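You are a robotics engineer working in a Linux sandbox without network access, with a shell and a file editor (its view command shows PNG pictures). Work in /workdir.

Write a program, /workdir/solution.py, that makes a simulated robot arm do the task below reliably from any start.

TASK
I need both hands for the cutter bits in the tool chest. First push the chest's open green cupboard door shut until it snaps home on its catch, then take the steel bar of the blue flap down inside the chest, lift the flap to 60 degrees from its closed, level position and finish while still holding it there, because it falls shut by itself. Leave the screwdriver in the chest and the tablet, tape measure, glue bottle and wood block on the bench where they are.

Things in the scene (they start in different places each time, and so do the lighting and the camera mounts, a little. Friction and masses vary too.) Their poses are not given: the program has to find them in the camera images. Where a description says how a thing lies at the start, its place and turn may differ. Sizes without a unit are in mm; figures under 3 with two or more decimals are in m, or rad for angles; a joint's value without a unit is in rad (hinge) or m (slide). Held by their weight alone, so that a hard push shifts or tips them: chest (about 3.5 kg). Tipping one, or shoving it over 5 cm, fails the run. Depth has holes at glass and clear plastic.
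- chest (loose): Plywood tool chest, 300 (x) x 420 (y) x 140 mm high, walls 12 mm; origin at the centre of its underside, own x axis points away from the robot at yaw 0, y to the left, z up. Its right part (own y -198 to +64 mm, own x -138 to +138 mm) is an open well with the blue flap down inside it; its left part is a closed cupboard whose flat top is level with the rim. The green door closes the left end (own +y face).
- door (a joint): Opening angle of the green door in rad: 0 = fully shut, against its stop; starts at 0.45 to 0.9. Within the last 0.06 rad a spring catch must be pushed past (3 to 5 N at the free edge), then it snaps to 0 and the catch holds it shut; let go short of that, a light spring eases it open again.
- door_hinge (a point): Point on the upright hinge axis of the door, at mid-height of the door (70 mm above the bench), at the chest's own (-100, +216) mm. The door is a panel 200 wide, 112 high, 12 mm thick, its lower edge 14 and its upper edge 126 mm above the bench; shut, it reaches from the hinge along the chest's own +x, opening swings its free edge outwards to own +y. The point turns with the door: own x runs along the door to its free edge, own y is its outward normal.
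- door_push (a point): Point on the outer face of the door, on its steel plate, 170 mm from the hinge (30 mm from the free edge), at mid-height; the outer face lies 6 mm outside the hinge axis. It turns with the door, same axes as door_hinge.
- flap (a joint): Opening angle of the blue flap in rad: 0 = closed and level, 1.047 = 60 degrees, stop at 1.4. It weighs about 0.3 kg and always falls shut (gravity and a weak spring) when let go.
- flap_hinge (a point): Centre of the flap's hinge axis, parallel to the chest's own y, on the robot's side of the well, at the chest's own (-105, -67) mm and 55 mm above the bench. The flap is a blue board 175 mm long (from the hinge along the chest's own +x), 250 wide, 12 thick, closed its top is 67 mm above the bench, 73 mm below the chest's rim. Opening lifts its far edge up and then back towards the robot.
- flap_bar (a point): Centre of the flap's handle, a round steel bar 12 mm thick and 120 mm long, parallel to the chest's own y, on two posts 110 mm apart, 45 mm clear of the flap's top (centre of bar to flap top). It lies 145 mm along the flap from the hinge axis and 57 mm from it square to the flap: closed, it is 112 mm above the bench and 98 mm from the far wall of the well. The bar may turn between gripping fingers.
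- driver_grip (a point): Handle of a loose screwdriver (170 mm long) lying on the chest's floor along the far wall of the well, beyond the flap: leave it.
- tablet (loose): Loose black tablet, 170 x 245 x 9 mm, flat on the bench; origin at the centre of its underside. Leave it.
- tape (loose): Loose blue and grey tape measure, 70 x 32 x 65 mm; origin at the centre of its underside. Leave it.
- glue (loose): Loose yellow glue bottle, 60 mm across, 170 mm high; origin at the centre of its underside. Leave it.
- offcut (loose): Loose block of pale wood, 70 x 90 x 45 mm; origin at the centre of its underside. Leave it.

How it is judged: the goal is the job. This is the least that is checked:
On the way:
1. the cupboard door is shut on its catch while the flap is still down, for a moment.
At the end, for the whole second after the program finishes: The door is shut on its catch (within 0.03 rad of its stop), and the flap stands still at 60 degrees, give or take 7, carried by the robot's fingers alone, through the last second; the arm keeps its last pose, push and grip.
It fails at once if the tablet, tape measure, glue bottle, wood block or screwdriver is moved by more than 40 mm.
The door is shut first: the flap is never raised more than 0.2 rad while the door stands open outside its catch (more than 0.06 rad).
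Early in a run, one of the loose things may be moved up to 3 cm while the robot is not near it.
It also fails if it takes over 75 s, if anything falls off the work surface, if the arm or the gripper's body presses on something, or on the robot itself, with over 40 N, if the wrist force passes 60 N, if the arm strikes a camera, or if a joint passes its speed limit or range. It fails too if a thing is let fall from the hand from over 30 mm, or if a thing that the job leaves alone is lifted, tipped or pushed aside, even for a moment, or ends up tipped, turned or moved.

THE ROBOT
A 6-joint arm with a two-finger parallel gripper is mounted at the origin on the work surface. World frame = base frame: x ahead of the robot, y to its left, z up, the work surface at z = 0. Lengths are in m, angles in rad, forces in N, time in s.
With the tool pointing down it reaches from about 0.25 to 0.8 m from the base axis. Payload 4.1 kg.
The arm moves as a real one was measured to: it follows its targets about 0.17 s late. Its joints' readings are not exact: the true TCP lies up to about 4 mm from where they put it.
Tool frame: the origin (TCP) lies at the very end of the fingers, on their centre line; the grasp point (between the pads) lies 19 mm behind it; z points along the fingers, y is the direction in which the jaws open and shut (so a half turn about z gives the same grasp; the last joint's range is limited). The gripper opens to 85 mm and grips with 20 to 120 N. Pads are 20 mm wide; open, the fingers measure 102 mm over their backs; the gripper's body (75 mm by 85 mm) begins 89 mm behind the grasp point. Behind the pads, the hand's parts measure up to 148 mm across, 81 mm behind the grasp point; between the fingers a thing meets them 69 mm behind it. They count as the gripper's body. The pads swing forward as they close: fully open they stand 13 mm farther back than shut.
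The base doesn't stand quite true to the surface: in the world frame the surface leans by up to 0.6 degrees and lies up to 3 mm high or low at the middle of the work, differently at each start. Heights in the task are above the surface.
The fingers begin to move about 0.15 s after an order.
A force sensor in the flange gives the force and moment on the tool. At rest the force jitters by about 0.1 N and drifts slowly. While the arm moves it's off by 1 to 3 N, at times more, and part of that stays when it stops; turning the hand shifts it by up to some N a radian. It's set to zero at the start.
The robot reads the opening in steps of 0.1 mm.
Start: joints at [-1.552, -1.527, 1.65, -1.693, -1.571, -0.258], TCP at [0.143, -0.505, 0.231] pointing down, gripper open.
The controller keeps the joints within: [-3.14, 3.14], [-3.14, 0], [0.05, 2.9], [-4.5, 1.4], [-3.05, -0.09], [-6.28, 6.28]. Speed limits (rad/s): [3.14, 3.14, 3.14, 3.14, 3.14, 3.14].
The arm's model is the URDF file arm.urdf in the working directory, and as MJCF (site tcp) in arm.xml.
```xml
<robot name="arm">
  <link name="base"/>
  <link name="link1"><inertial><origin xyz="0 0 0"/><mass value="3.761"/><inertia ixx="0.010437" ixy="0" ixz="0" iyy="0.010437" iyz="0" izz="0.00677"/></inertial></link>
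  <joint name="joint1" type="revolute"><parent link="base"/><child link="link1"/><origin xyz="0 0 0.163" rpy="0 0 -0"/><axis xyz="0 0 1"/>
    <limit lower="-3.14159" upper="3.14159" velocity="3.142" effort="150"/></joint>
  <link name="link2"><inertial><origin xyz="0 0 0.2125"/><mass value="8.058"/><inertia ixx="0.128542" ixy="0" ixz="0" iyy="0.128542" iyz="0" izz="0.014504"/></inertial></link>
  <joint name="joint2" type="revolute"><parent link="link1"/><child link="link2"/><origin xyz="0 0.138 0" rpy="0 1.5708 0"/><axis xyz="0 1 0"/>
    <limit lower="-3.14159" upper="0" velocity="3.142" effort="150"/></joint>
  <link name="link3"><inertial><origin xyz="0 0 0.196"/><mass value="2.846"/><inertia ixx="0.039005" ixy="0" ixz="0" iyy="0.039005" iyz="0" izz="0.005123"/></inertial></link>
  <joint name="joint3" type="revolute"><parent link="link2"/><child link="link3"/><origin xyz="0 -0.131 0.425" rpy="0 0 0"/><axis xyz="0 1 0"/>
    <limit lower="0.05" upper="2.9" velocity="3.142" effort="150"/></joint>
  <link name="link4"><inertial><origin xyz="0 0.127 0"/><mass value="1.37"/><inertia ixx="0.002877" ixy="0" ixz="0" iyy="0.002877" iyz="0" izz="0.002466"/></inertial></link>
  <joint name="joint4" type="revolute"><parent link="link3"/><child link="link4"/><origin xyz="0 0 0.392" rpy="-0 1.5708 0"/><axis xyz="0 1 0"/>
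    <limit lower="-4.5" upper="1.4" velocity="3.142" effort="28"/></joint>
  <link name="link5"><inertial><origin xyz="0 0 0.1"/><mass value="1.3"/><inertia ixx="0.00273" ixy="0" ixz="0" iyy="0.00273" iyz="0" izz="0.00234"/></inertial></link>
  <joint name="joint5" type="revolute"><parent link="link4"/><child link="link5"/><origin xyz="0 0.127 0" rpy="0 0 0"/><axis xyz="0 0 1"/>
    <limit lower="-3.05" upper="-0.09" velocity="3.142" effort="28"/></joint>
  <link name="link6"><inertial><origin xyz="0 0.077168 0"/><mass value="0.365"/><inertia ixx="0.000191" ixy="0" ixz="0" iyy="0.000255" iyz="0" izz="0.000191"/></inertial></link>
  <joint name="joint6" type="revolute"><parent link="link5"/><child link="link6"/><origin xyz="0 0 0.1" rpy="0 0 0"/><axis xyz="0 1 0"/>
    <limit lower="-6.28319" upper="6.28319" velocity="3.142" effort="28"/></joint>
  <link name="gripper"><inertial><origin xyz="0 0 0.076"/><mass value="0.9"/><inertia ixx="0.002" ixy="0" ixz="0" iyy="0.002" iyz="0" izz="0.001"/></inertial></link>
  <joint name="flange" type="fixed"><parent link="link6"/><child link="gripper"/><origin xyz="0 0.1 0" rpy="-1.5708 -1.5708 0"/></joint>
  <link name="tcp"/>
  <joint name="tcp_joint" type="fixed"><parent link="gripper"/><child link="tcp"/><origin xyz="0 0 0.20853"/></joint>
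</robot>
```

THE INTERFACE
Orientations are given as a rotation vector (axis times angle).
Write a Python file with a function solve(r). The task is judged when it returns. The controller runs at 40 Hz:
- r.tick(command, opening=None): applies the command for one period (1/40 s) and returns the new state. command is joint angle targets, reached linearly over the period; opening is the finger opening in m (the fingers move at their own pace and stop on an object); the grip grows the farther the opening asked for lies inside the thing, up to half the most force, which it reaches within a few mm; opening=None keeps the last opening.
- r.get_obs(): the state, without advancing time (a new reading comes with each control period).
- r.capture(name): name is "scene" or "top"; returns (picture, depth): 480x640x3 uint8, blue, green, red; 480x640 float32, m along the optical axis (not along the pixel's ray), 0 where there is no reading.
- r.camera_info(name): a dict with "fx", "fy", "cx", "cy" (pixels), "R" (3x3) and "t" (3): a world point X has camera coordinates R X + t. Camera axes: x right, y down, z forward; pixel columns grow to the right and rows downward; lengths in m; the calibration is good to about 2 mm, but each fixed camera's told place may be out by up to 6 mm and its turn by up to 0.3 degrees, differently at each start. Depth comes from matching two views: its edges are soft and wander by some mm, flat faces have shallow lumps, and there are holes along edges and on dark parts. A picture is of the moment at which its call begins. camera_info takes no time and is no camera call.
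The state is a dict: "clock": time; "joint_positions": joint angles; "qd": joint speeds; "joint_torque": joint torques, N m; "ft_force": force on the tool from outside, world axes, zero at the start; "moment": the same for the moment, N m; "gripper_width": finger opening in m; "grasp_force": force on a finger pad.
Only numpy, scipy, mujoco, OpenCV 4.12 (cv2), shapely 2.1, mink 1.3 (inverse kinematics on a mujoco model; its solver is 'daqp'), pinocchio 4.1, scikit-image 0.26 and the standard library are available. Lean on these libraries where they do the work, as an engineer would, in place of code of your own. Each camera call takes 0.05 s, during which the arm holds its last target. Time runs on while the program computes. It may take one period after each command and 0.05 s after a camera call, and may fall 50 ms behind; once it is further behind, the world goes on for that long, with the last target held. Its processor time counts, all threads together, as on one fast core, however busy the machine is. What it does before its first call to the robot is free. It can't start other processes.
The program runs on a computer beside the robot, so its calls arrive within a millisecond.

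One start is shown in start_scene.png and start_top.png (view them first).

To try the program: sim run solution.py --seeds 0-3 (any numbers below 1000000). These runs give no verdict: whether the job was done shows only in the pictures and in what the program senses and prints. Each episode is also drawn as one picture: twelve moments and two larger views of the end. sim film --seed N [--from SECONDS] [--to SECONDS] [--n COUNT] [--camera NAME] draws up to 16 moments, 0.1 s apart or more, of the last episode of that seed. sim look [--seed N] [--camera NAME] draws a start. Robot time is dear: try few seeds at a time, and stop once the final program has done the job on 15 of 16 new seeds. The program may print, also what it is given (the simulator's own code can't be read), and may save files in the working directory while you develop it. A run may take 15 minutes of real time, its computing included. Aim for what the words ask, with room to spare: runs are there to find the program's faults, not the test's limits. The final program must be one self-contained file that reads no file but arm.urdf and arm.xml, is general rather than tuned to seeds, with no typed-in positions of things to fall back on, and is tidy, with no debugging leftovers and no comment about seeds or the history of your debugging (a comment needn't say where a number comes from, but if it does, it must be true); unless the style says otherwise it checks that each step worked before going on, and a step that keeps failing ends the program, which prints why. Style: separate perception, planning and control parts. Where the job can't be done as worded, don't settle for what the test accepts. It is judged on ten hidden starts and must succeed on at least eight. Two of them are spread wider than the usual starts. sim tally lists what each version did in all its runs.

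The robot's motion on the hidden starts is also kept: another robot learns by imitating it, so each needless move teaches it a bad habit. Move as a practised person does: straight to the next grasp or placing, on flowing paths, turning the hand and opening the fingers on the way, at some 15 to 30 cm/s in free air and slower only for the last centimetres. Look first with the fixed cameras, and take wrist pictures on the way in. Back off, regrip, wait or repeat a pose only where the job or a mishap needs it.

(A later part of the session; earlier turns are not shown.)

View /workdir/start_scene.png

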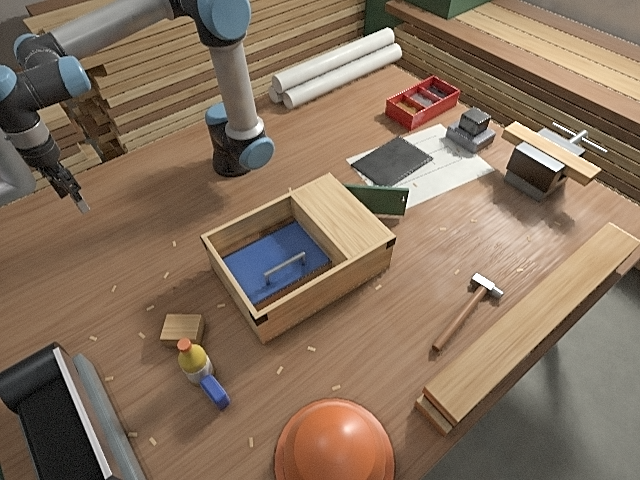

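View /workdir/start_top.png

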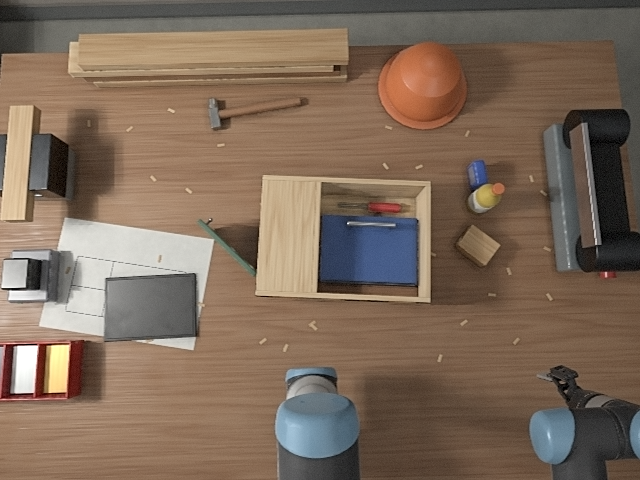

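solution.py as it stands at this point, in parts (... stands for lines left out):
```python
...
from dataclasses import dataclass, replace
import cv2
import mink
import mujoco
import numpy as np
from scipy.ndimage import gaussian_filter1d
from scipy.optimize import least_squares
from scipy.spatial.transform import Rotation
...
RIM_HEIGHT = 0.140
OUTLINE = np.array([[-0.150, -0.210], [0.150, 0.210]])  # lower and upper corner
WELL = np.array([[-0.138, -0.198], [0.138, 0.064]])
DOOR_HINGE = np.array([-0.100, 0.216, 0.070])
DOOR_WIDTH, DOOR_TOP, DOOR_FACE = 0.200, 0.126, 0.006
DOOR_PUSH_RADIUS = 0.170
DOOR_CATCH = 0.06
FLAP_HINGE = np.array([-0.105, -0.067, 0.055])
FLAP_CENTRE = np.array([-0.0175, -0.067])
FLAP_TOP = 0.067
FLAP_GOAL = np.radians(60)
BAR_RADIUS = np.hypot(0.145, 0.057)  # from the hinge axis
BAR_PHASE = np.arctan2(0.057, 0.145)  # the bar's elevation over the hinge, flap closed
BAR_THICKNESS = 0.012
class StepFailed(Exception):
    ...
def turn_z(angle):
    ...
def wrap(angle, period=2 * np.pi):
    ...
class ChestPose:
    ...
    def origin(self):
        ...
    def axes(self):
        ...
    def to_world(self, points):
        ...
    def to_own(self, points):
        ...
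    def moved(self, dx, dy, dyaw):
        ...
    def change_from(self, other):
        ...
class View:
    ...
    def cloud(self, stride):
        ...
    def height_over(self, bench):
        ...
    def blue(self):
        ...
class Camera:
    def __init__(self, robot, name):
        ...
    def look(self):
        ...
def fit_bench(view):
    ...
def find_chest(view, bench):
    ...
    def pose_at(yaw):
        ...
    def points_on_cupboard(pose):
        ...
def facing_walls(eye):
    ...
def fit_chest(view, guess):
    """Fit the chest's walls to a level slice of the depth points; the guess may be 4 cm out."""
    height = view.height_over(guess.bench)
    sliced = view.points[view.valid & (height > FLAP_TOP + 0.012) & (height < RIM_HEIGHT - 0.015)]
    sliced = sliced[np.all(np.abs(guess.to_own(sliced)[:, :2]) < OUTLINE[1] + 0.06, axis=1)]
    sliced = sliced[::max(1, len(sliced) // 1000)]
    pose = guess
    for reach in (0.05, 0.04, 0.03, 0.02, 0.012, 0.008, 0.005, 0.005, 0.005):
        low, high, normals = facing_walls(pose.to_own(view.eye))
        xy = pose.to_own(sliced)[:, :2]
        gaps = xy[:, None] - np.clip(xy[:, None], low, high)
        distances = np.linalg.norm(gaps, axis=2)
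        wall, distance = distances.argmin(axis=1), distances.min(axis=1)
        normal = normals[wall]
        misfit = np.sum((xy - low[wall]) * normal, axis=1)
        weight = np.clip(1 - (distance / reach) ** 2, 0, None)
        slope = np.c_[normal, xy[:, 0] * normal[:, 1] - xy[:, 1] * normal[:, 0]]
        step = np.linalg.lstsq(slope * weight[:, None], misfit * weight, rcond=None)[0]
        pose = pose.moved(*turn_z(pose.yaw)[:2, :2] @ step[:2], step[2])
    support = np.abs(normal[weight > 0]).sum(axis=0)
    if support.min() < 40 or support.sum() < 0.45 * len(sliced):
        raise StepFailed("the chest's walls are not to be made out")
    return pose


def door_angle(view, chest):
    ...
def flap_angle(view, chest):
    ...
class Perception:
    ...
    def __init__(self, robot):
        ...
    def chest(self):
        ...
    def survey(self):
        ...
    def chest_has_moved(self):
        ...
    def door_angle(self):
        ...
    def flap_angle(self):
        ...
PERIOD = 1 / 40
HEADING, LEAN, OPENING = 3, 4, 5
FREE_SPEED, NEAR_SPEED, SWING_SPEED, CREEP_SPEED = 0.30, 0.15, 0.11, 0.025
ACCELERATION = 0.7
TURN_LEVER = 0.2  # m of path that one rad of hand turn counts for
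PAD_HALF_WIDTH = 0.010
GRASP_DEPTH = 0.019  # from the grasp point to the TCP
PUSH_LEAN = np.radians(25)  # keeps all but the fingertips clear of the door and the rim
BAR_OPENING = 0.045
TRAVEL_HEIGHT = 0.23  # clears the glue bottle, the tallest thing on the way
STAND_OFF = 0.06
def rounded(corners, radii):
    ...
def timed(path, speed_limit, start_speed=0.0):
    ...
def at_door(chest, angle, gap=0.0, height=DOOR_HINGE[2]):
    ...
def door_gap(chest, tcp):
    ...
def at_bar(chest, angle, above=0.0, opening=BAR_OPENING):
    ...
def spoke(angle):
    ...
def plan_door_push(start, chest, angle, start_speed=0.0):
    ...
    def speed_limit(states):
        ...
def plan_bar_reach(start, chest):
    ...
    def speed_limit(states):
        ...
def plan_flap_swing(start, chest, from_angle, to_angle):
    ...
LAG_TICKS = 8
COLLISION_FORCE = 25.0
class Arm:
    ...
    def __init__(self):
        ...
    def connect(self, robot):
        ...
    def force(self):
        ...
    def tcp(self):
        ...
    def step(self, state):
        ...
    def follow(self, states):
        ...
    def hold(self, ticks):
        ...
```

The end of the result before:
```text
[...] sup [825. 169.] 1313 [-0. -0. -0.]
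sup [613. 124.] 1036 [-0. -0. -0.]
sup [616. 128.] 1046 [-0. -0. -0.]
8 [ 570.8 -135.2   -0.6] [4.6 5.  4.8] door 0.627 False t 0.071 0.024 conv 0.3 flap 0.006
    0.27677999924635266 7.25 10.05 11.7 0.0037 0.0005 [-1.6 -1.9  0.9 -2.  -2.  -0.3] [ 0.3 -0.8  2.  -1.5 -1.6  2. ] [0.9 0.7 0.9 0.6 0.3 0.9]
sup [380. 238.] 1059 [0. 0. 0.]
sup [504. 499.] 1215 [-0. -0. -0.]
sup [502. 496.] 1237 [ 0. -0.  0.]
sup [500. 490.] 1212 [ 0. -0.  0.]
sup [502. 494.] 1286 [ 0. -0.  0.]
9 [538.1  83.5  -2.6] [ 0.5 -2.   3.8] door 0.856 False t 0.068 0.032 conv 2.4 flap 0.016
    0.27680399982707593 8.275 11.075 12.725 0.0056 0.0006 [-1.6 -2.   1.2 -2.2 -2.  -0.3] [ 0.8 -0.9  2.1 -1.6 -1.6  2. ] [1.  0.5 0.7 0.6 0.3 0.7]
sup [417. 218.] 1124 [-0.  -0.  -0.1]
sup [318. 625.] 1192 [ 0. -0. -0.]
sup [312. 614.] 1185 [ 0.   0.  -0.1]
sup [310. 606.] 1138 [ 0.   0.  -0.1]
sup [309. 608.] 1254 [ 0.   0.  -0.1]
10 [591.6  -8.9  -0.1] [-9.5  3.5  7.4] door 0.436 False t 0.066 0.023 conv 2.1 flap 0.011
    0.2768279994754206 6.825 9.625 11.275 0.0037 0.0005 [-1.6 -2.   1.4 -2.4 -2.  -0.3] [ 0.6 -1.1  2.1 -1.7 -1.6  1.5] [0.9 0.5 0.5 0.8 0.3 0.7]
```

```bash
cd /workdir; cat > v2.py <<'E'
import pickle,numpy as np,cv2
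d=pickle.load(open("data/s2.pkl","rb"));print(d["obs"]["clock"])
f=lambda z:cv2.applyColorMap(np.clip((z-.8)*255,0,255).astype(np.uint8),cv2.COLORMAP_TURBO)
cv2.imwrite("m.png",np.vstack([np.hstack([d["top"][k][0],d["scene"][k][0],f(d["scene"][k][1])]) for k in(0,1)]))
E
python3 v2.py
```

View /workdir/m.png

```text
0.2
```

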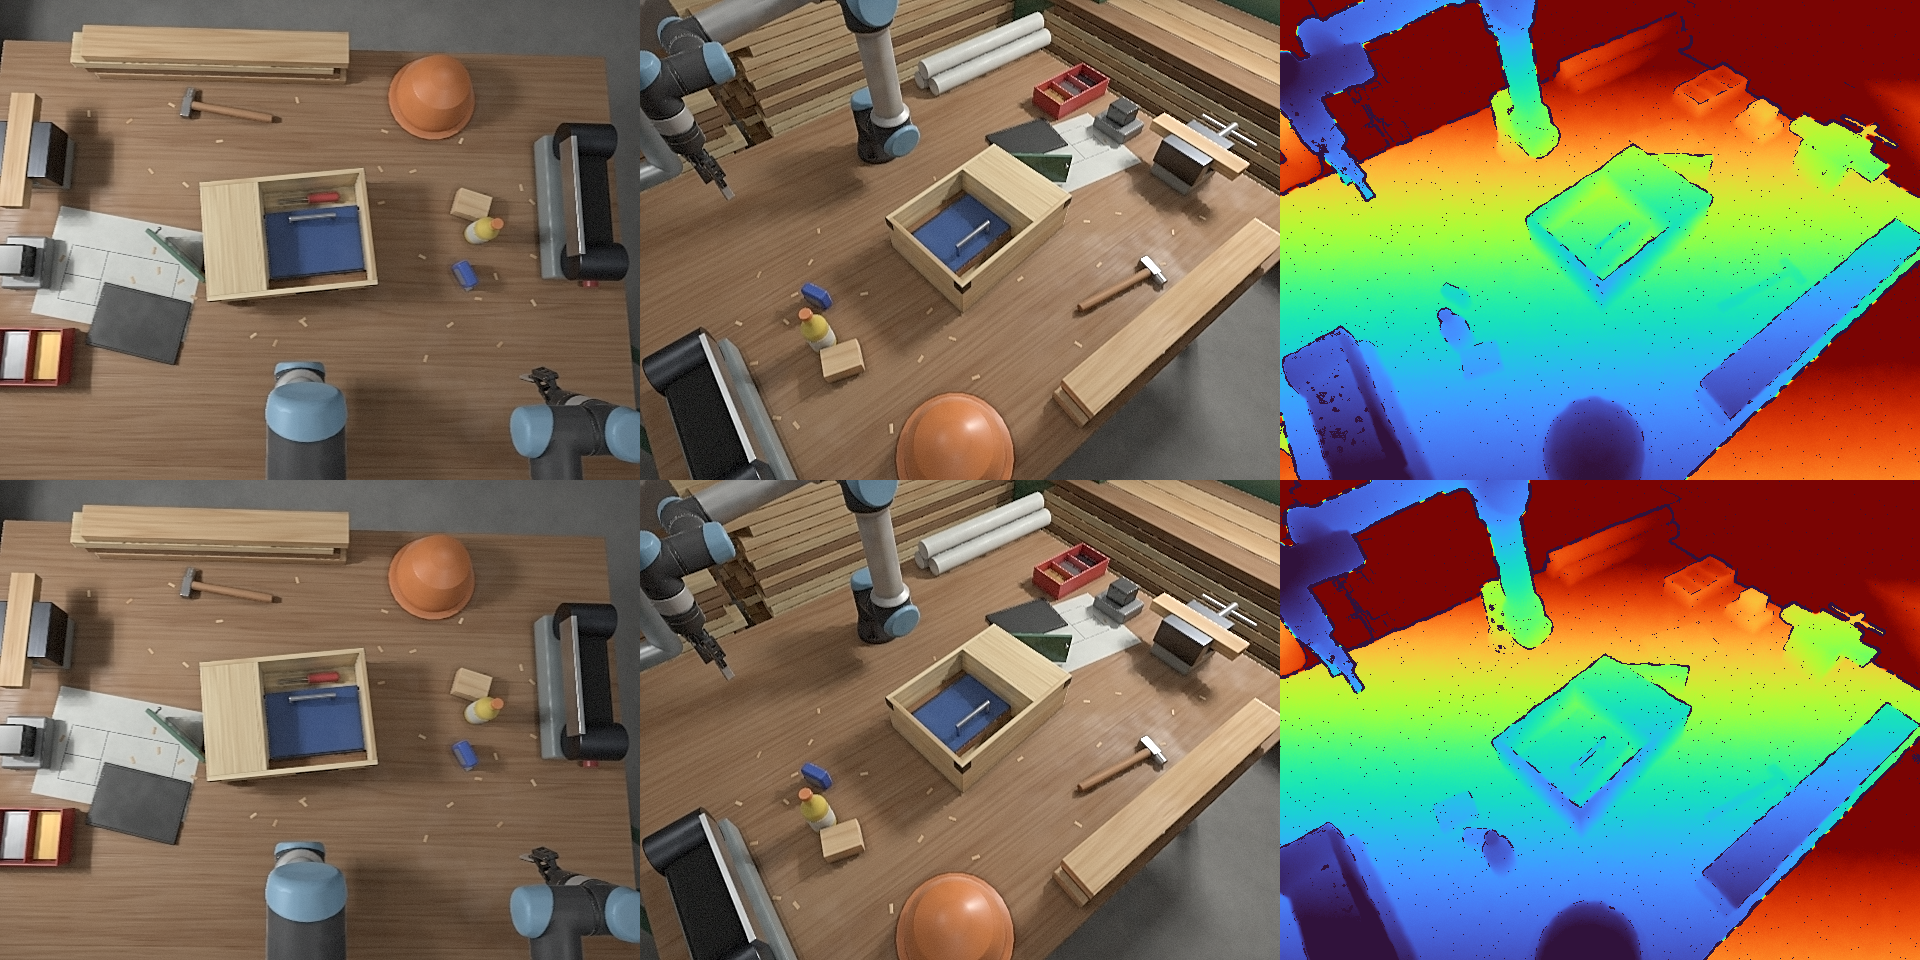

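```bash
cd /workdir; rm data/s2.pkl; sed -i 's/0.45 \* len(sliced)/0.3 * len(sliced)/' solution.py; cat solution.py job0.py wrap.py > dev.py; sim run dev.py --seeds 0-1; ls pics
cat > plot.py <<'E'
import pickle,sys,numpy as np,mujoco,cv2
m=mujoco.MjModel.from_xml_path("arm.xml");d=mujoco.MjData(m)
def fk(q):
    d.qpos[:]=q;mujoco.mj_kinematics(m,d);return d.site_xpos[0].copy(),d.site_xmat[0].reshape(3,3).copy()
def load(k):
    L=pickle.load(open(f"logs/{k}.pkl","rb"));T=L["t"]
    t=np.array([o["clock"] for _,_,o in T]);C=np.array([fk(c)[0] for c,_,_ in T]);M=[fk(o["joint_positions"]) for _,_,o in T]
    P=np.array([p for p,_ in M]);F=np.array([R.T@o["ft_force"] for (_,R),(_,_,o) in zip(M,T)])
    Fw=np.array([o["ft_force"] for _,_,o in T]);Y=np.array([R[:,1] for _,R in M]);N=np.cross([0,0,1],Y)
    Fh=np.c_[(Fw*Y).sum(1),(Fw*N).sum(1),Fw[:,2]]
    W=np.array([[op,o["gripper_width"],o["grasp_force"]] for _,op,o in T]);return L,t,C,P,Fh,W
def panel(t,Y,name,w=1800,h=220):
    im=np.full((h,w,3),255,np.uint8);lo,hi=Y.min(),Y.max()+1e-6
    X=lambda t_:((t_-t[0])/(t[-1]-t[0])*(w-60)+50);f=lambda y:h-15-(y-lo)/(hi-lo)*(h-30)
    for s in np.arange(np.ceil(t[0]),t[-1]):cv2.line(im,(int(X(s)),0),(int(X(s)),h),(220,)*3);cv2.putText(im,"%d"%s,(int(X(s)),h-2),0,.4,(0,0,0))
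    for y in np.linspace(lo,hi,5):cv2.putText(im,"%.1f"%y,(0,int(f(y))),0,.4,(0,0,0));cv2.line(im,(50,int(f(y))),(w,int(f(y))),(235,)*3)
    for y,c in zip(Y.T,[(0,0,255),(0,150,0),(255,0,0)]):cv2.polylines(im,[np.int32(np.c_[X(t),f(y)])],False,c,1,cv2.LINE_AA)
    cv2.putText(im,name,(60,14),0,.5,(0,0,0));return im
if __name__=="__main__":
    out=[]
    for k in sys.argv[1:]:
        L,t,C,P,F,W=load(k);v=lambda X:np.linalg.norm(np.gradient(X,t,axis=0),axis=1)*100
        out+=[panel(t,F,k+" F jaw(r) normal(g) z(b)",h=300),panel(t,np.c_[v(C),v(P)],"speed",h=140),panel(t,W*[1e3,1e3,1],"grip",h=120)]
    cv2.imwrite("m.png",np.vstack(out))
E
python3 plot.py $(ls logs | sed 's/.pkl//')
```

View /workdir/m.png

```text
seed 0: stopped at 13.73 s: the program stopped with an error, or used up its computing time (13.73 s, 0.06 s of it while the program computed)
  peaks (forces smoothed over 0.04 s; joint_speed as a share of its limit): {'wrist_N': 19.4, 'joint_speed': 0.3}
  printed:
    Traceback (most recent call last):
      File "/workdir/dev.py", line 482, in solve
        try:_solve(W())
            ~~~~~~^^^^^
      File "/workdir/dev.py", line 468, in solve
        arm.follow(plan_flap_swing(arm.state,chest,0,FLAP_GOAL)); arm.hold(20)
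        ~~~~~~~~~~^^^^^^^^^^^^^^^^^^^^^^^^^^^^^^^^^^^^^^^^^^^^^^
      File "/workdir/dev.py", line 445, in follow
        raise StepFailed("the hand ran into something")
    program.StepFailed: the hand ran into something
    door 0.699832092553382 ChestPose(x=np.float64(0.5461588379744771), y=np.float64(-0.0277968232813208), yaw=np.float64(-0.35489816548117037), bench=array([-0.00125589,  0.00597036,  0.00473086])) [-0.00893669  0.00054933  0.00105101]
    moved False 3.7583
    moved False 8.1583
    door -0.006271146229100421 11.1083
    0.007752 59.87197503447533
    log 49756
seed 1: stopped at 13.28 s: the program stopped with an error, or used up its computing time (13.28 s, 0.06 s of it while the program computed)
  peaks (forces smoothed over 0.04 s; joint_speed as a share of its limit): {'wrist_N': 22.86, 'joint_speed': 0.3}
  printed:
    Traceback (most recent call last):
      File "/workdir/dev.py", line 482, in solve
        try:_solve(W())
            ~~~~~~^^^^^
      File "/workdir/dev.py", line 468, in solve
        arm.follow(plan_flap_swing(arm.state,chest,0,FLAP_GOAL)); arm.hold(20)
        ~~~~~~~~~~^^^^^^^^^^^^^^^^^^^^^^^^^^^^^^^^^^^^^^^^^^^^^^
      File "/workdir/dev.py", line 445, in follow
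        raise StepFailed("the hand ran into something")
    program.StepFailed: the hand ran into something
    door 0.6804615419294097 ChestPose(x=np.float64(0.5574647778591069), y=np.float64(-0.05725116947156128), yaw=np.float64(0.15819452900173586), bench=array([-0.005505  ,  0.00284813,  0.00079798])) [ 0.00618372 -0.00754997  0.00305751]
    moved False 3.4583
    moved False 7.8833
    door -0.0029331968362598937 10.8333
    0.008024 60.54702267050743
    log 26020
seed 0 drawn, picture: /workdir/pics/film_14_0.png
seed 1 drawn, picture: /workdir/pics/film_14_1.png
2 run
film_14_0.png
film_14_1.png
```

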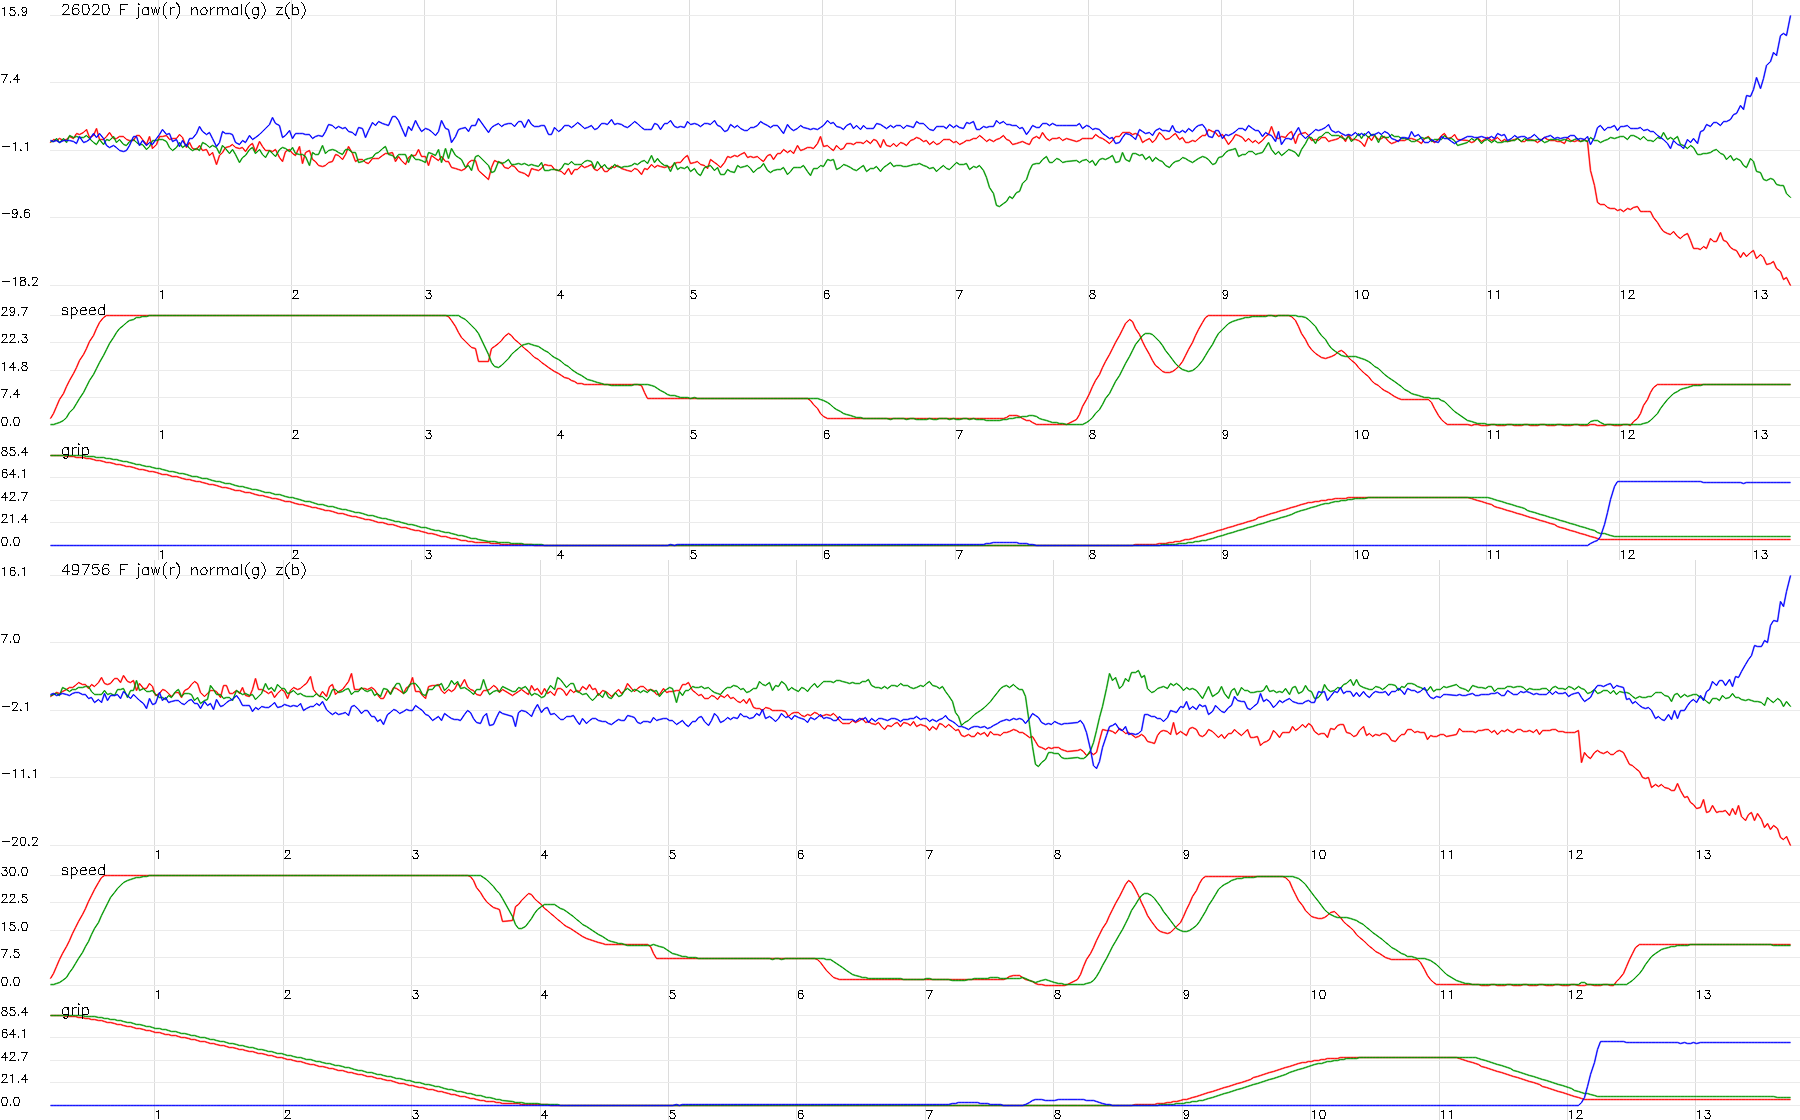

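View /workdir/pics/film_14_0.png

```bash
cd /workdir; sim film --seed 1 --from 11.7 --to 13.3 --n 4 --camera scene; cat > a.py <<'E'
from plot import *
np.set_printoptions(precision=1,suppress=True,linewidth=200)
for k in ("26020","49756"):
    L,t,C,P,F,W=load(k)
    for i in range(len(t)):
        if 7.0<t[i]<8.0 or (t[i]>11.7 and i%3==0):print("%.3f"%t[i],C[i]*1e3,P[i]*1e3,F[i],W[i]*[1e3,1e3,1],L["t"][i][2]["moment"]*10)
E
python3 a.py
```

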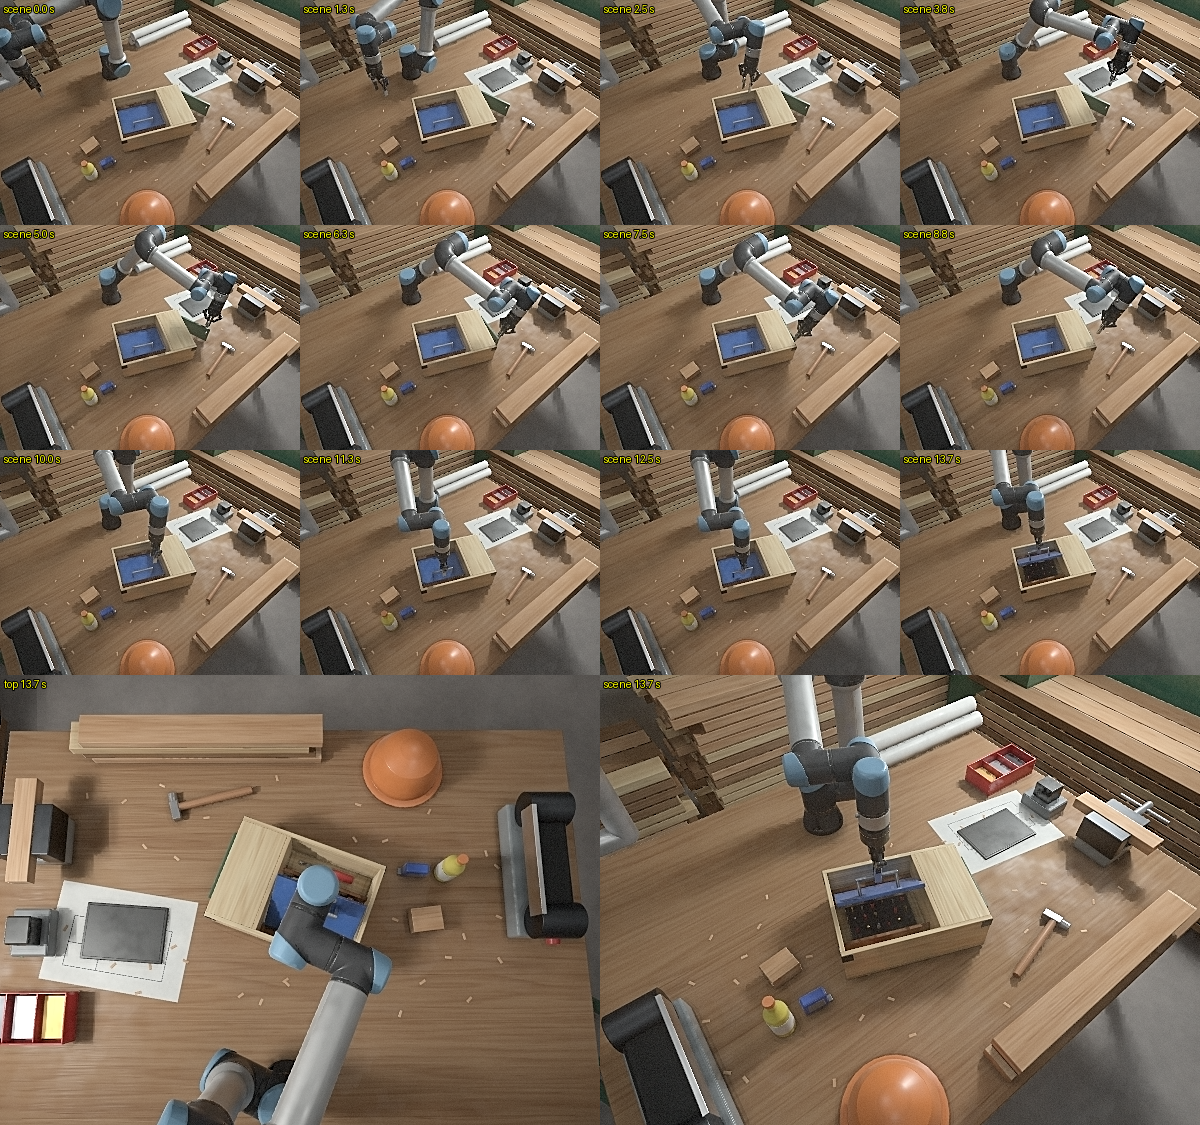

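```text
picture: /workdir/pics/part_0_1.png
7.008 [589.  187.6  68.1] [588.3 190.1  68.1] [-0.  -2.7  2. ] [0.  0.  0.1] [7.4 1.  0. ]
7.033 [589.1 187.2  68.1] [588.4 189.7  68.1] [-0.5 -2.9  1.7] [0.  0.  0.1] [7.5 1.  0.2]
7.058 [589.2 186.8  68.1] [588.5 189.3  68.1] [-0.1 -2.9  1.6] [0.  0.  0.1] [7.4 1.  0.1]
7.083 [589.3 186.4  68.1] [588.6 188.9  68.1] [ 0.1 -2.8  2.4] [0.  0.  0.1] [7.4 0.8 0.1]
7.108 [589.4 186.   68.1] [588.8 188.5  68.1] [ 0.1 -3.6  2.2] [0.  0.  0.1] [7.5 0.9 0.1]
7.133 [589.5 185.6  68.1] [588.9 188.1  68.1] [ 0.4 -3.3  2.4] [0.  0.  0.1] [7.4 0.9 0.1]
7.158 [589.7 185.2  68.1] [589.  187.7  68.1] [ 0.3 -3.3  1.4] [0.  0.  0.1] [7.4 0.9 0.1]
7.183 [589.8 184.9  68.1] [589.1 187.3  68.1] [ 0.7 -3.1  1.4] [0.  0.  0.2] [8.1 0.7 0.1]
7.208 [589.9 184.5  68.1] [589.2 187.   68.1] [ 0.3 -3.7  1.8] [0.  0.  0.6] [10.4  0.9  0.4]
7.233 [590.  184.1  68.1] [589.3 186.7  68.1] [ 0.  -4.5  1.7] [0.  0.  1.1] [13.   1.2  0.3]
7.258 [590.1 183.7  68.1] [589.4 186.4  68. ] [ 0.2 -5.8  1.9] [0.  0.  1.6] [15.6  1.6  0.3]
7.283 [590.2 183.3  68.1] [589.5 186.1  68. ] [-0.1 -6.6  1.9] [0.  0.  2.1] [18.4  2.1  0.4]
7.308 [590.3 182.9  68.1] [589.6 185.8  68. ] [ 0.2 -8.1  2.6] [0.  0.  2.6] [21.1  2.6  0.3]
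7.333 [590.4 182.5  68.1] [589.7 185.5  68. ] [ 0.3 -8.3  2.2] [0.  0.  2.7] [21.5  2.6  0.4]
7.358 [590.5 182.1  68.1] [589.8 185.2  68. ] [ 0.7 -7.8  2.5] [0.  0.  2.6] [21.2  2.4  0.4]
7.383 [590.6 181.7  68.1] [589.9 184.8  68. ] [ 0.2 -7.7  2.2] [0.  0.  2.5] [20.7  2.   0.6]
7.408 [590.7 181.1  68.1] [590.  184.4  68. ] [ 0.1 -7.   2.1] [0.  0.  2.4] [20.1  1.6  0.7]
7.433 [590.8 180.5  68.1] [590.1 184.   68. ] [-0.4 -7.2  2. ] [0.  0.  2.2] [19.4  1.2  0.7]
7.458 [590.9 179.8  68.1] [590.2 183.6  68. ] [-0.3 -6.5  2. ] [0.  0.  1.9] [18.4  0.7  0.9]
7.483 [591.  179.2  68.1] [590.3 183.1  68. ] [-0.2 -6.4  1.6] [0.  0.  1.7] [17.1  0.3  0.8]
7.508 [591.1 178.7  68.1] [590.4 182.5  68. ] [-0.  -5.3  1.7] [0.  0.  1.4] [15.5 -0.3  1.1]
7.533 [591.1 178.4  68.1] [590.6 182.   68. ] [-0.3 -4.8  0.8] [0. 0. 1.] [13.6 -0.8  1.2]
7.558 [591.2 178.1  68.1] [590.7 181.4  68. ] [-0.5 -3.8  1.3] [0.  0.  0.6] [11.4 -1.3  1.3]
7.583 [591.2 177.8  68.1] [590.8 180.7  68. ] [ 0.3 -3.   2. ] [0.  0.  0.2] [ 8.3 -0.   0.4]
7.608 [591.2 177.8  68.1] [590.9 180.1  68.1] [ 0.6 -2.8  1.7] [0. 0. 0.] [ 6.6  1.  -0.3]
7.633 [591.2 177.8  68.1] [590.9 179.6  68.1] [ 0.4 -2.8  1.8] [0. 0. 0.] [ 6.6  1.1 -0.2]
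7.658 [591.2 177.8  68.1] [591.  179.2  68. ] [ 1.1 -2.3  2.3] [0. 0. 0.] [ 6.6  1.  -0.3]
7.683 [591.2 177.8  68.1] [591.  178.9  68. ] [ 0.4 -2.   2.2] [0. 0. 0.] [ 6.5  1.1 -0.3]
7.708 [591.2 177.8  68.1] [591.1 178.6  68. ] [ 0.1 -2.7  2. ] [0. 0. 0.] [ 6.6  1.  -0.3]
7.733 [591.2 177.8  68.1] [591.1 178.4  68. ] [ 0.3 -2.7  2.2] [0. 0. 0.] [ 6.5  1.1 -0.3]
7.758 [591.2 177.8  68.1] [591.1 178.3  68. ] [ 0.3 -2.1  2. ] [0. 0. 0.] [ 6.6  1.1 -0.2]
7.783 [591.2 177.8  68.1] [591.2 178.1  68.1] [ 0.4 -2.3  2. ] [0. 0. 0.] [ 6.7  1.1 -0.3]
7.808 [591.2 177.8  68.1] [591.2 178.   68. ] [ 0.  -2.7  1.9] [0. 0. 0.] [ 6.7  1.2 -0.2]
7.833 [591.2 177.8  68.1] [591.2 178.   68. ] [ 0.4 -2.6  2. ] [0. 0. 0.] [ 6.7  1.1 -0.3]
7.908 [591.2 177.9  68.5] [591.2 177.9  68. ] [-0.  -2.5  1.9] [0. 0. 0.] [ 6.7  1.1 -0.2]
7.933 [591.2 178.1  68.9] [591.2 177.9  68.1] [ 0.  -2.7  2.2] [0. 0. 0.] [ 6.7  1.1 -0.2]
7.958 [591.1 178.3  69.9] [591.2 177.9  68.1] [ 0.3 -2.4  1.6] [0. 0. 0.] [ 6.7  1.1 -0.2]
7.983 [591.1 178.8  71.4] [591.1 177.9  68.2] [ 0.4 -2.3  2. ] [0. 0. 0.] [ 6.9  1.2 -0.2]
11.733 [ 608.1 -117.4   90.1] [ 608.1 -117.4   90.1] [0.2 0.1 0.2] [10.  16.2  0. ] [-0.1 -0.   0.1]
11.808 [ 608.1 -117.4   90.1] [ 608.5 -117.4   90.3] [-5.6  0.1  0.4] [ 7.  13.3  3.1] [  2.6 -17.6  -0.3]
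11.883 [ 608.1 -117.4   90.1] [ 609.1 -117.3   90.7] [-8.   0.1  1.3] [ 5.  10.5 19.1] [  4.4 -24.1  -0.9]
11.958 [ 608.1 -117.4   90.1] [ 609.2 -117.3   90.7] [-8.5  0.3  1.9] [ 5.   8.3 55.7] [  4.4 -25.5  -1.5]
12.033 [ 608.1 -117.4   90.1] [ 609.2 -117.3   90.7] [-8.9  0.5  1.8] [ 5.   8.  60.5] [  4.4 -25.7  -1.6]
12.108 [ 608.1 -117.4   90.1] [ 609.2 -117.3   90.8] [-8.3  0.7  1.6] [ 5.   8.  60.5] [  4.4 -25.7  -1.7]
12.183 [ 607.4 -117.6   92. ] [ 609.1 -117.3   90.8] [-8.8  0.5  1.3] [ 5.   8.  60.6] [  4.3 -26.7  -1.6]
12.258 [ 605.1 -117.9   97.4] [ 608.8 -117.3   91.5] [-9.7 -0.   1.2] [ 5.   8.  60.6] [  4.3 -29.   -1.6]
12.333 [ 601.6 -118.5  104.8] [ 607.8 -117.5   94.1] [-11.4   1.1   0.2] [ 5.   8.  60.6] [  5.1 -33.9  -1.5]
12.408 [ 597.7 -119.2  112. ] [ 605.7 -117.8   99.1] [-11.4   0.2   0.1] [ 5.   8.  60.4] [  6.9 -38.1  -1.6]
12.483 [ 593.5 -119.9  119.1] [ 602.8 -118.3  105.4] [-11.9  -0.6  -0.9] [ 5.   8.  60.3] [  8.5 -41.6  -1.6]
12.558 [ 588.8 -120.6  125.9] [ 599.2 -118.8  112.2] [-13.6  -0.8   0.4] [ 5.  8. 60.] [ 10.5 -42.7  -1.7]
12.633 [ 583.9 -121.5  132.4] [ 595.2 -119.5  119.2] [-13.3  -1.6   1.4] [ 5.   8.  59.7] [ 12.2 -44.1  -1.6]
12.708 [ 578.6 -122.3  138.6] [ 590.7 -120.2  126. ] [-12.6  -1.1   2.4] [ 5.   8.  59.4] [ 12.4 -41.9  -1.7]
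12.783 [ 572.9 -123.3  144.6] [ 585.7 -121.   132.5] [-12.5  -1.6   2.4] [ 5.  8. 59.] [ 12.8 -41.5  -1.8]
12.858 [ 567.  -124.2  150.2] [ 580.5 -121.9  138.8] [-13.7  -2.4   3.4] [ 5.  8. 59.] [ 14.6 -43.8  -1.7]
12.933 [ 560.8 -125.2  155.5] [ 575.  -122.7  144.9] [-14.  -3.   4.] [ 5.   8.  58.8] [ 15.9 -43.3  -1.8]
13.008 [ 554.3 -126.3  160.5] [ 569.2 -123.7  150.7] [-13.7  -2.5   6.5] [ 5.   8.  58.9] [ 18.4 -44.9  -1.7]
13.083 [ 547.5 -127.4  165.1] [ 563.2 -124.6  156.2] [-14.7  -4.8   7.9] [ 5.   7.9 59. ] [ 20.2 -46.8  -1.7]
13.158 [ 540.5 -128.5  169.4] [ 556.9 -125.6  161.4] [-15.2  -4.9  11.1] [ 5.   7.9 59.1] [ 23.  -48.6  -1.7]
13.233 [ 533.4 -129.7  173.3] [ 550.4 -126.7  166.3] [-17.5  -5.6  13.6] [ 5.   7.9 59.2] [ 25.6 -51.8  -1.6]
7.008 [694.6 174.2  74.9] [695.1 176.7  74.9] [-4.3  1.5 -3.3] [0.  0.  0.1] [ 7.6 -3.   0.5]
7.033 [694.5 173.8  74.9] [695.  176.3  74.9] [-4.8  1.8 -3.6] [0.  0.  0.1] [ 7.5 -3.1  0.4]
7.058 [694.4 173.4  74.9] [694.9 175.9  74.9] [-4.3  1.2 -3.4] [0.  0.  0.1] [ 7.5 -3.1  0.5]
7.083 [694.4 173.   74.9] [694.9 175.6  74.9] [-4.7  1.1 -3.6] [0.  0.  0.1] [ 7.5 -3.1  0.6]
7.108 [694.3 172.6  74.9] [694.8 175.1  74.9] [-3.9  0.8 -3.4] [0.  0.  0.1] [ 7.6 -3.1  0.5]
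7.133 [694.2 172.2  74.9] [694.7 174.8  74.9] [-4.   1.1 -3.2] [0.  0.  0.1] [ 7.5 -3.2  0.5]
7.158 [694.1 171.8  74.9] [694.6 174.4  74.9] [-4.4  0.4 -2.8] [0.  0.  0.2] [ 8.3 -3.5  0.5]
7.183 [694.  171.4  74.9] [694.5 174.   74.9] [-4.1 -0.2 -3.3] [0.  0.  0.6] [10.4 -4.2  0.5]
7.208 [693.9 171.   74.9] [694.5 173.7  74.9] [-4.4 -0.9 -3.6] [0.  0.  1.1] [13.1 -5.3  0.7]
7.233 [693.8 170.6  74.9] [694.4 173.4  74.8] [-4.8 -2.4 -3.9] [0.  0.  1.6] [15.8 -6.4  0.8]
7.258 [693.7 170.2  74.9] [694.3 173.1  74.8] [-4.8 -2.9 -4.2] [0.  0.  2.1] [18.4 -7.7  1.1]
7.283 [693.6 169.8  74.9] [694.3 172.8  74.8] [-5.4 -4.1 -4.3] [ 0.  -0.   2.5] [21.  -9.1  1.3]
7.308 [693.5 169.5  74.9] [694.2 172.5  74.8] [-5.6 -3.8 -4.4] [ 0.  -0.   2.5] [20.5 -9.3  1.3]
7.333 [693.4 169.1  74.9] [694.1 172.1  74.8] [-5.3 -3.4 -4.7] [ 0.  -0.   2.4] [20.1 -9.2  1.4]
7.358 [693.3 168.7  74.9] [694.  171.8  74.8] [-5.6 -3.1 -4.5] [ 0.  -0.   2.3] [19.6 -9.2  1.4]
7.383 [693.2 168.3  74.9] [693.9 171.4  74.8] [-5.7 -2.7 -4.3] [ 0.  -0.   2.1] [18.7 -9.   1.4]
7.408 [693.2 167.9  74.9] [693.8 170.9  74.8] [-5.1 -2.4 -4.2] [ 0.  -0.   1.9] [17.7 -8.7  1.4]
7.433 [693.1 167.5  74.9] [693.7 170.5  74.8] [-5.4 -2.1 -4.4] [ 0.  -0.   1.7] [16.5 -8.3  1.4]
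7.458 [693.  167.1  74.9] [693.6 170.   74.8] [-5.1 -1.7 -4.3] [ 0.  -0.   1.5] [15.3 -7.8  1.3]
7.483 [692.9 166.7  74.9] [693.5 169.6  74.8] [-5.6 -1.4 -4.5] [0.  0.  1.2] [13.9 -7.1  1.4]
7.508 [692.8 166.3  74.9] [693.4 169.1  74.8] [-5.  -1.  -4.5] [0.  0.  0.9] [12.4 -6.5  1.2]
7.533 [692.7 165.9  74.9] [693.3 168.7  74.7] [-5.3 -0.4 -4.2] [0.  0.  0.6] [10.9 -5.8  1.2]
7.558 [692.5 165.5  74.9] [693.2 168.2  74.8] [-5.4  0.3 -3.9] [0.  0.  0.3] [ 9.1 -4.7  0.9]
7.583 [692.4 165.1  74.8] [693.1 167.7  74.8] [-5.4  0.9 -3.6] [0. 0. 0.] [ 7.  -3.8  0.7]
7.608 [692.3 164.7  74.8] [693.  167.3  74.8] [-5.   1.1 -3.5] [0. 0. 0.] [ 6.6 -3.6  0.8]
7.633 [692.2 164.3  74.8] [692.9 166.9  74.8] [-5.   1.2 -3.3] [0. 0. 0.] [ 6.6 -3.6  0.8]
7.658 [692.1 163.9  74.8] [692.8 166.5  74.9] [-5.   1.  -3.4] [0. 0. 0.] [ 6.6 -3.7  0.7]
7.683 [691.9 163.3  74.8] [692.7 166.1  74.9] [-4.7  1.3 -3.2] [0. 0. 0.] [ 6.7 -3.7  0.7]
7.708 [691.6 162.7  74.8] [692.6 165.6  74.8] [-4.9  0.9 -3.4] [0. 0. 0.] [ 6.8 -3.7  0.7]
7.733 [691.4 162.1  74.8] [692.5 165.2  74.8] [-5.   0.7 -3.3] [0. 0. 0.] [ 6.7 -3.8  0.8]
7.758 [691.2 161.5  74.8] [692.4 164.7  74.8] [-5.1  0.7 -3.4] [0. 0. 0.] [ 6.7 -3.9  0.9]
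7.783 [691.1 161.1  74.8] [692.2 164.3  74.8] [-5.3 -0.3 -3.9] [0.  0.  0.6] [ 9.4 -4.8  0.8]
7.808 [691.  160.8  74.8] [692.1 163.9  74.8] [-5.7 -4.1 -3.2] [ 0.  -0.   2.7] [19.  -9.1  1.2]
7.833 [690.8 160.5  74.8] [692.  163.7  74.8] [-5.6 -6.9 -2.5] [ 0.  -0.   4.1] [ 26.2 -12.7   1.5]
7.858 [690.8 160.4  74.8] [691.9 163.5  74.9] [-6.3 -9.3 -2.9] [ 0.  -0.   5.3] [ 32.6 -16.2   2.1]
7.883 [690.8 160.4  74.8] [691.9 163.3  74.9] [-6.9 -9.6 -3.1] [ 0.  -0.   5.4] [ 33.6 -18.6   3.1]
7.908 [690.8 160.4  74.8] [691.8 163.1  74.9] [-7.1 -9.1 -3.8] [ 0. -0.  5.] [ 31.5 -19.    3.5]
7.933 [690.8 160.4  74.8] [691.6 162.7  74.9] [-7.4 -8.7 -4.1] [ 0.  -0.   4.7] [ 29.8 -18.3   3.6]
7.958 [690.8 160.4  74.8] [691.5 162.4  74.9] [-7.1 -7.7 -3.9] [ 0.  -0.   4.6] [ 28.8 -17.8   3.4]
7.983 [690.8 160.4  74.8] [691.4 162.1  74.9] [-7.2 -7.7 -4.1] [ 0.  -0.   4.6] [ 28.9 -17.9   3.4]
11.733 [ 560.5 -105.2   96.4] [ 560.5 -105.2   96.4] [-5.   0.7 -0. ] [21.  27.2  0. ] [-0.7 -1.6  0.1]
11.808 [ 560.5 -105.2   96.4] [ 560.5 -105.2   96.4] [-4.9  0.8 -0. ] [18.  24.2  0. ] [-0.8 -1.5  0.2]
11.883 [ 560.5 -105.2   96.4] [ 560.5 -105.2   96.4] [-4.7  1.   0.1] [15.  21.2  0. ] [-0.8 -1.6  0.1]
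11.958 [ 560.5 -105.2   96.4] [ 560.5 -105.2   96.4] [-5.   0.9  0.1] [12.  18.2  0. ] [-0.9 -1.6  0.1]
12.033 [ 560.5 -105.2   96.4] [ 560.5 -105.2   96.4] [-5.1  1.   0. ] [ 9.  15.2  0. ] [-0.8 -1.5  0. ]
12.108 [ 560.5 -105.2   96.4] [ 560.6 -105.2   96.4] [-9.1  0.8 -0.4] [ 6.  12.2  1.9] [ -4.2 -12.3  -0. ]
12.183 [ 560.5 -105.2   96.4] [ 560.9 -105.3   96.6] [-8.6  0.3 -0.4] [ 5.   9.8 28.9] [ -3.5 -11.9  -0.6]
12.258 [ 560.5 -105.2   96.4] [ 560.9 -105.3   96.7] [-7.7  0.3  1.2] [ 5.   7.8 59.9] [-2.6 -8.8 -1.1]
12.333 [ 560.5 -105.2   96.4] [ 560.9 -105.3   96.7] [-8.   0.1  1.5] [ 5.   7.8 59.9] [-2.6 -9.5 -1.1]
12.408 [ 560.4 -105.1   96.8] [ 560.9 -105.3   96.7] [-7.5  0.4  1.1] [ 5.   7.8 59.9] [-2.6 -9.5 -1. ]
12.483 [ 559.3 -104.7   99.7] [ 560.8 -105.3   96.8] [-9.4  0.2 -0.5] [ 5.   7.8 59.7] [ -3.9 -13.8  -1. ]
12.558 [ 556.6 -103.8  106.1] [ 560.4 -105.1   98. ] [-10.3  -0.3  -1.4] [ 5.   7.8 59.7] [ -4.6 -17.3  -1.1]
12.633 [ 553.1 -102.5  113.5] [ 559.  -104.7  101.4] [-11.2  -0.2  -1.7] [ 5.   7.8 59.6] [ -6.  -22.   -1.1]
12.708 [ 549.2 -101.1  120.7] [ 556.8 -103.9  107. ] [-12.3   0.2  -3. ] [ 5.   7.8 59.4] [ -6.9 -25.3  -1.1]
12.783 [545.1 -99.6 127.6] [ 553.7 -102.7  113.5] [-12.6  -0.3  -2.6] [ 5.   7.8 59.2] [ -7.6 -27.9  -1.1]
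12.858 [540.5 -98.  134.3] [ 550.1 -101.5  120.4] [-12.    0.2  -3.2] [ 5.   7.8 58.9] [ -7.3 -27.   -1.1]
12.933 [535.7 -96.2 140.7] [ 546.2 -100.   127.3] [-13.7  -0.2  -1.5] [ 5.   7.8 58.8] [ -7.6 -29.2  -1.1]
13.008 [530.5 -94.3 146.9] [541.8 -98.4 134.1] [-15.3   0.1  -1. ] [ 5.   7.8 58.8] [ -8.7 -33.2  -1. ]
13.083 [525.  -92.3 152.7] [537.1 -96.7 140.6] [-15.8  -1.    0.5] [ 5.   7.8 58.9] [ -9.  -35.1  -1. ]
13.158 [519.3 -90.2 158.2] [532.1 -94.9 146.9] [-15.8  -0.6   1.2] [ 5.   7.6 58.9] [ -9.3 -36.   -1. ]
13.233 [513.2 -88.  163.4] [526.7 -93.  152.8] [-15.6  -0.5   1.2] [ 5.   7.6 58.9] [ -9.7 -35.6  -1.1]
13.308 [507.  -85.7 168.3] [521.  -90.9 158.4] [-16.1  -0.3   2.4] [ 5.   7.6 59. ] [ -9.8 -36.3  -1.2]
13.383 [500.5 -83.4 172.8] [515.1 -88.7 163.8] [-16.9  -0.8   4. ] [ 5.   7.6 59. ] [-10.1 -38.2  -1.2]
13.458 [493.8 -80.9 176.9] [509.  -86.5 168.8] [-16.9  -0.9   6.6] [ 5.   7.6 59.1] [-10.6 -39.7  -1.3]
13.533 [486.9 -78.4 180.6] [502.7 -84.2 173.5] [-17.8  -1.5   7.3] [ 5.   7.6 59.2] [-11.2 -42.1  -1.3]
13.608 [479.8 -75.7 184. ] [496.1 -81.8 177.8] [-17.6  -1.1  10. ] [ 5.   7.6 59.2] [-10.5 -41.6  -1.4]
13.683 [472.6 -73.1 186.9] [489.5 -79.4 181.9] [-19.5  -1.6  11.9] [ 5.   7.5 59.1] [-11.2 -46.3  -1.3]
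```

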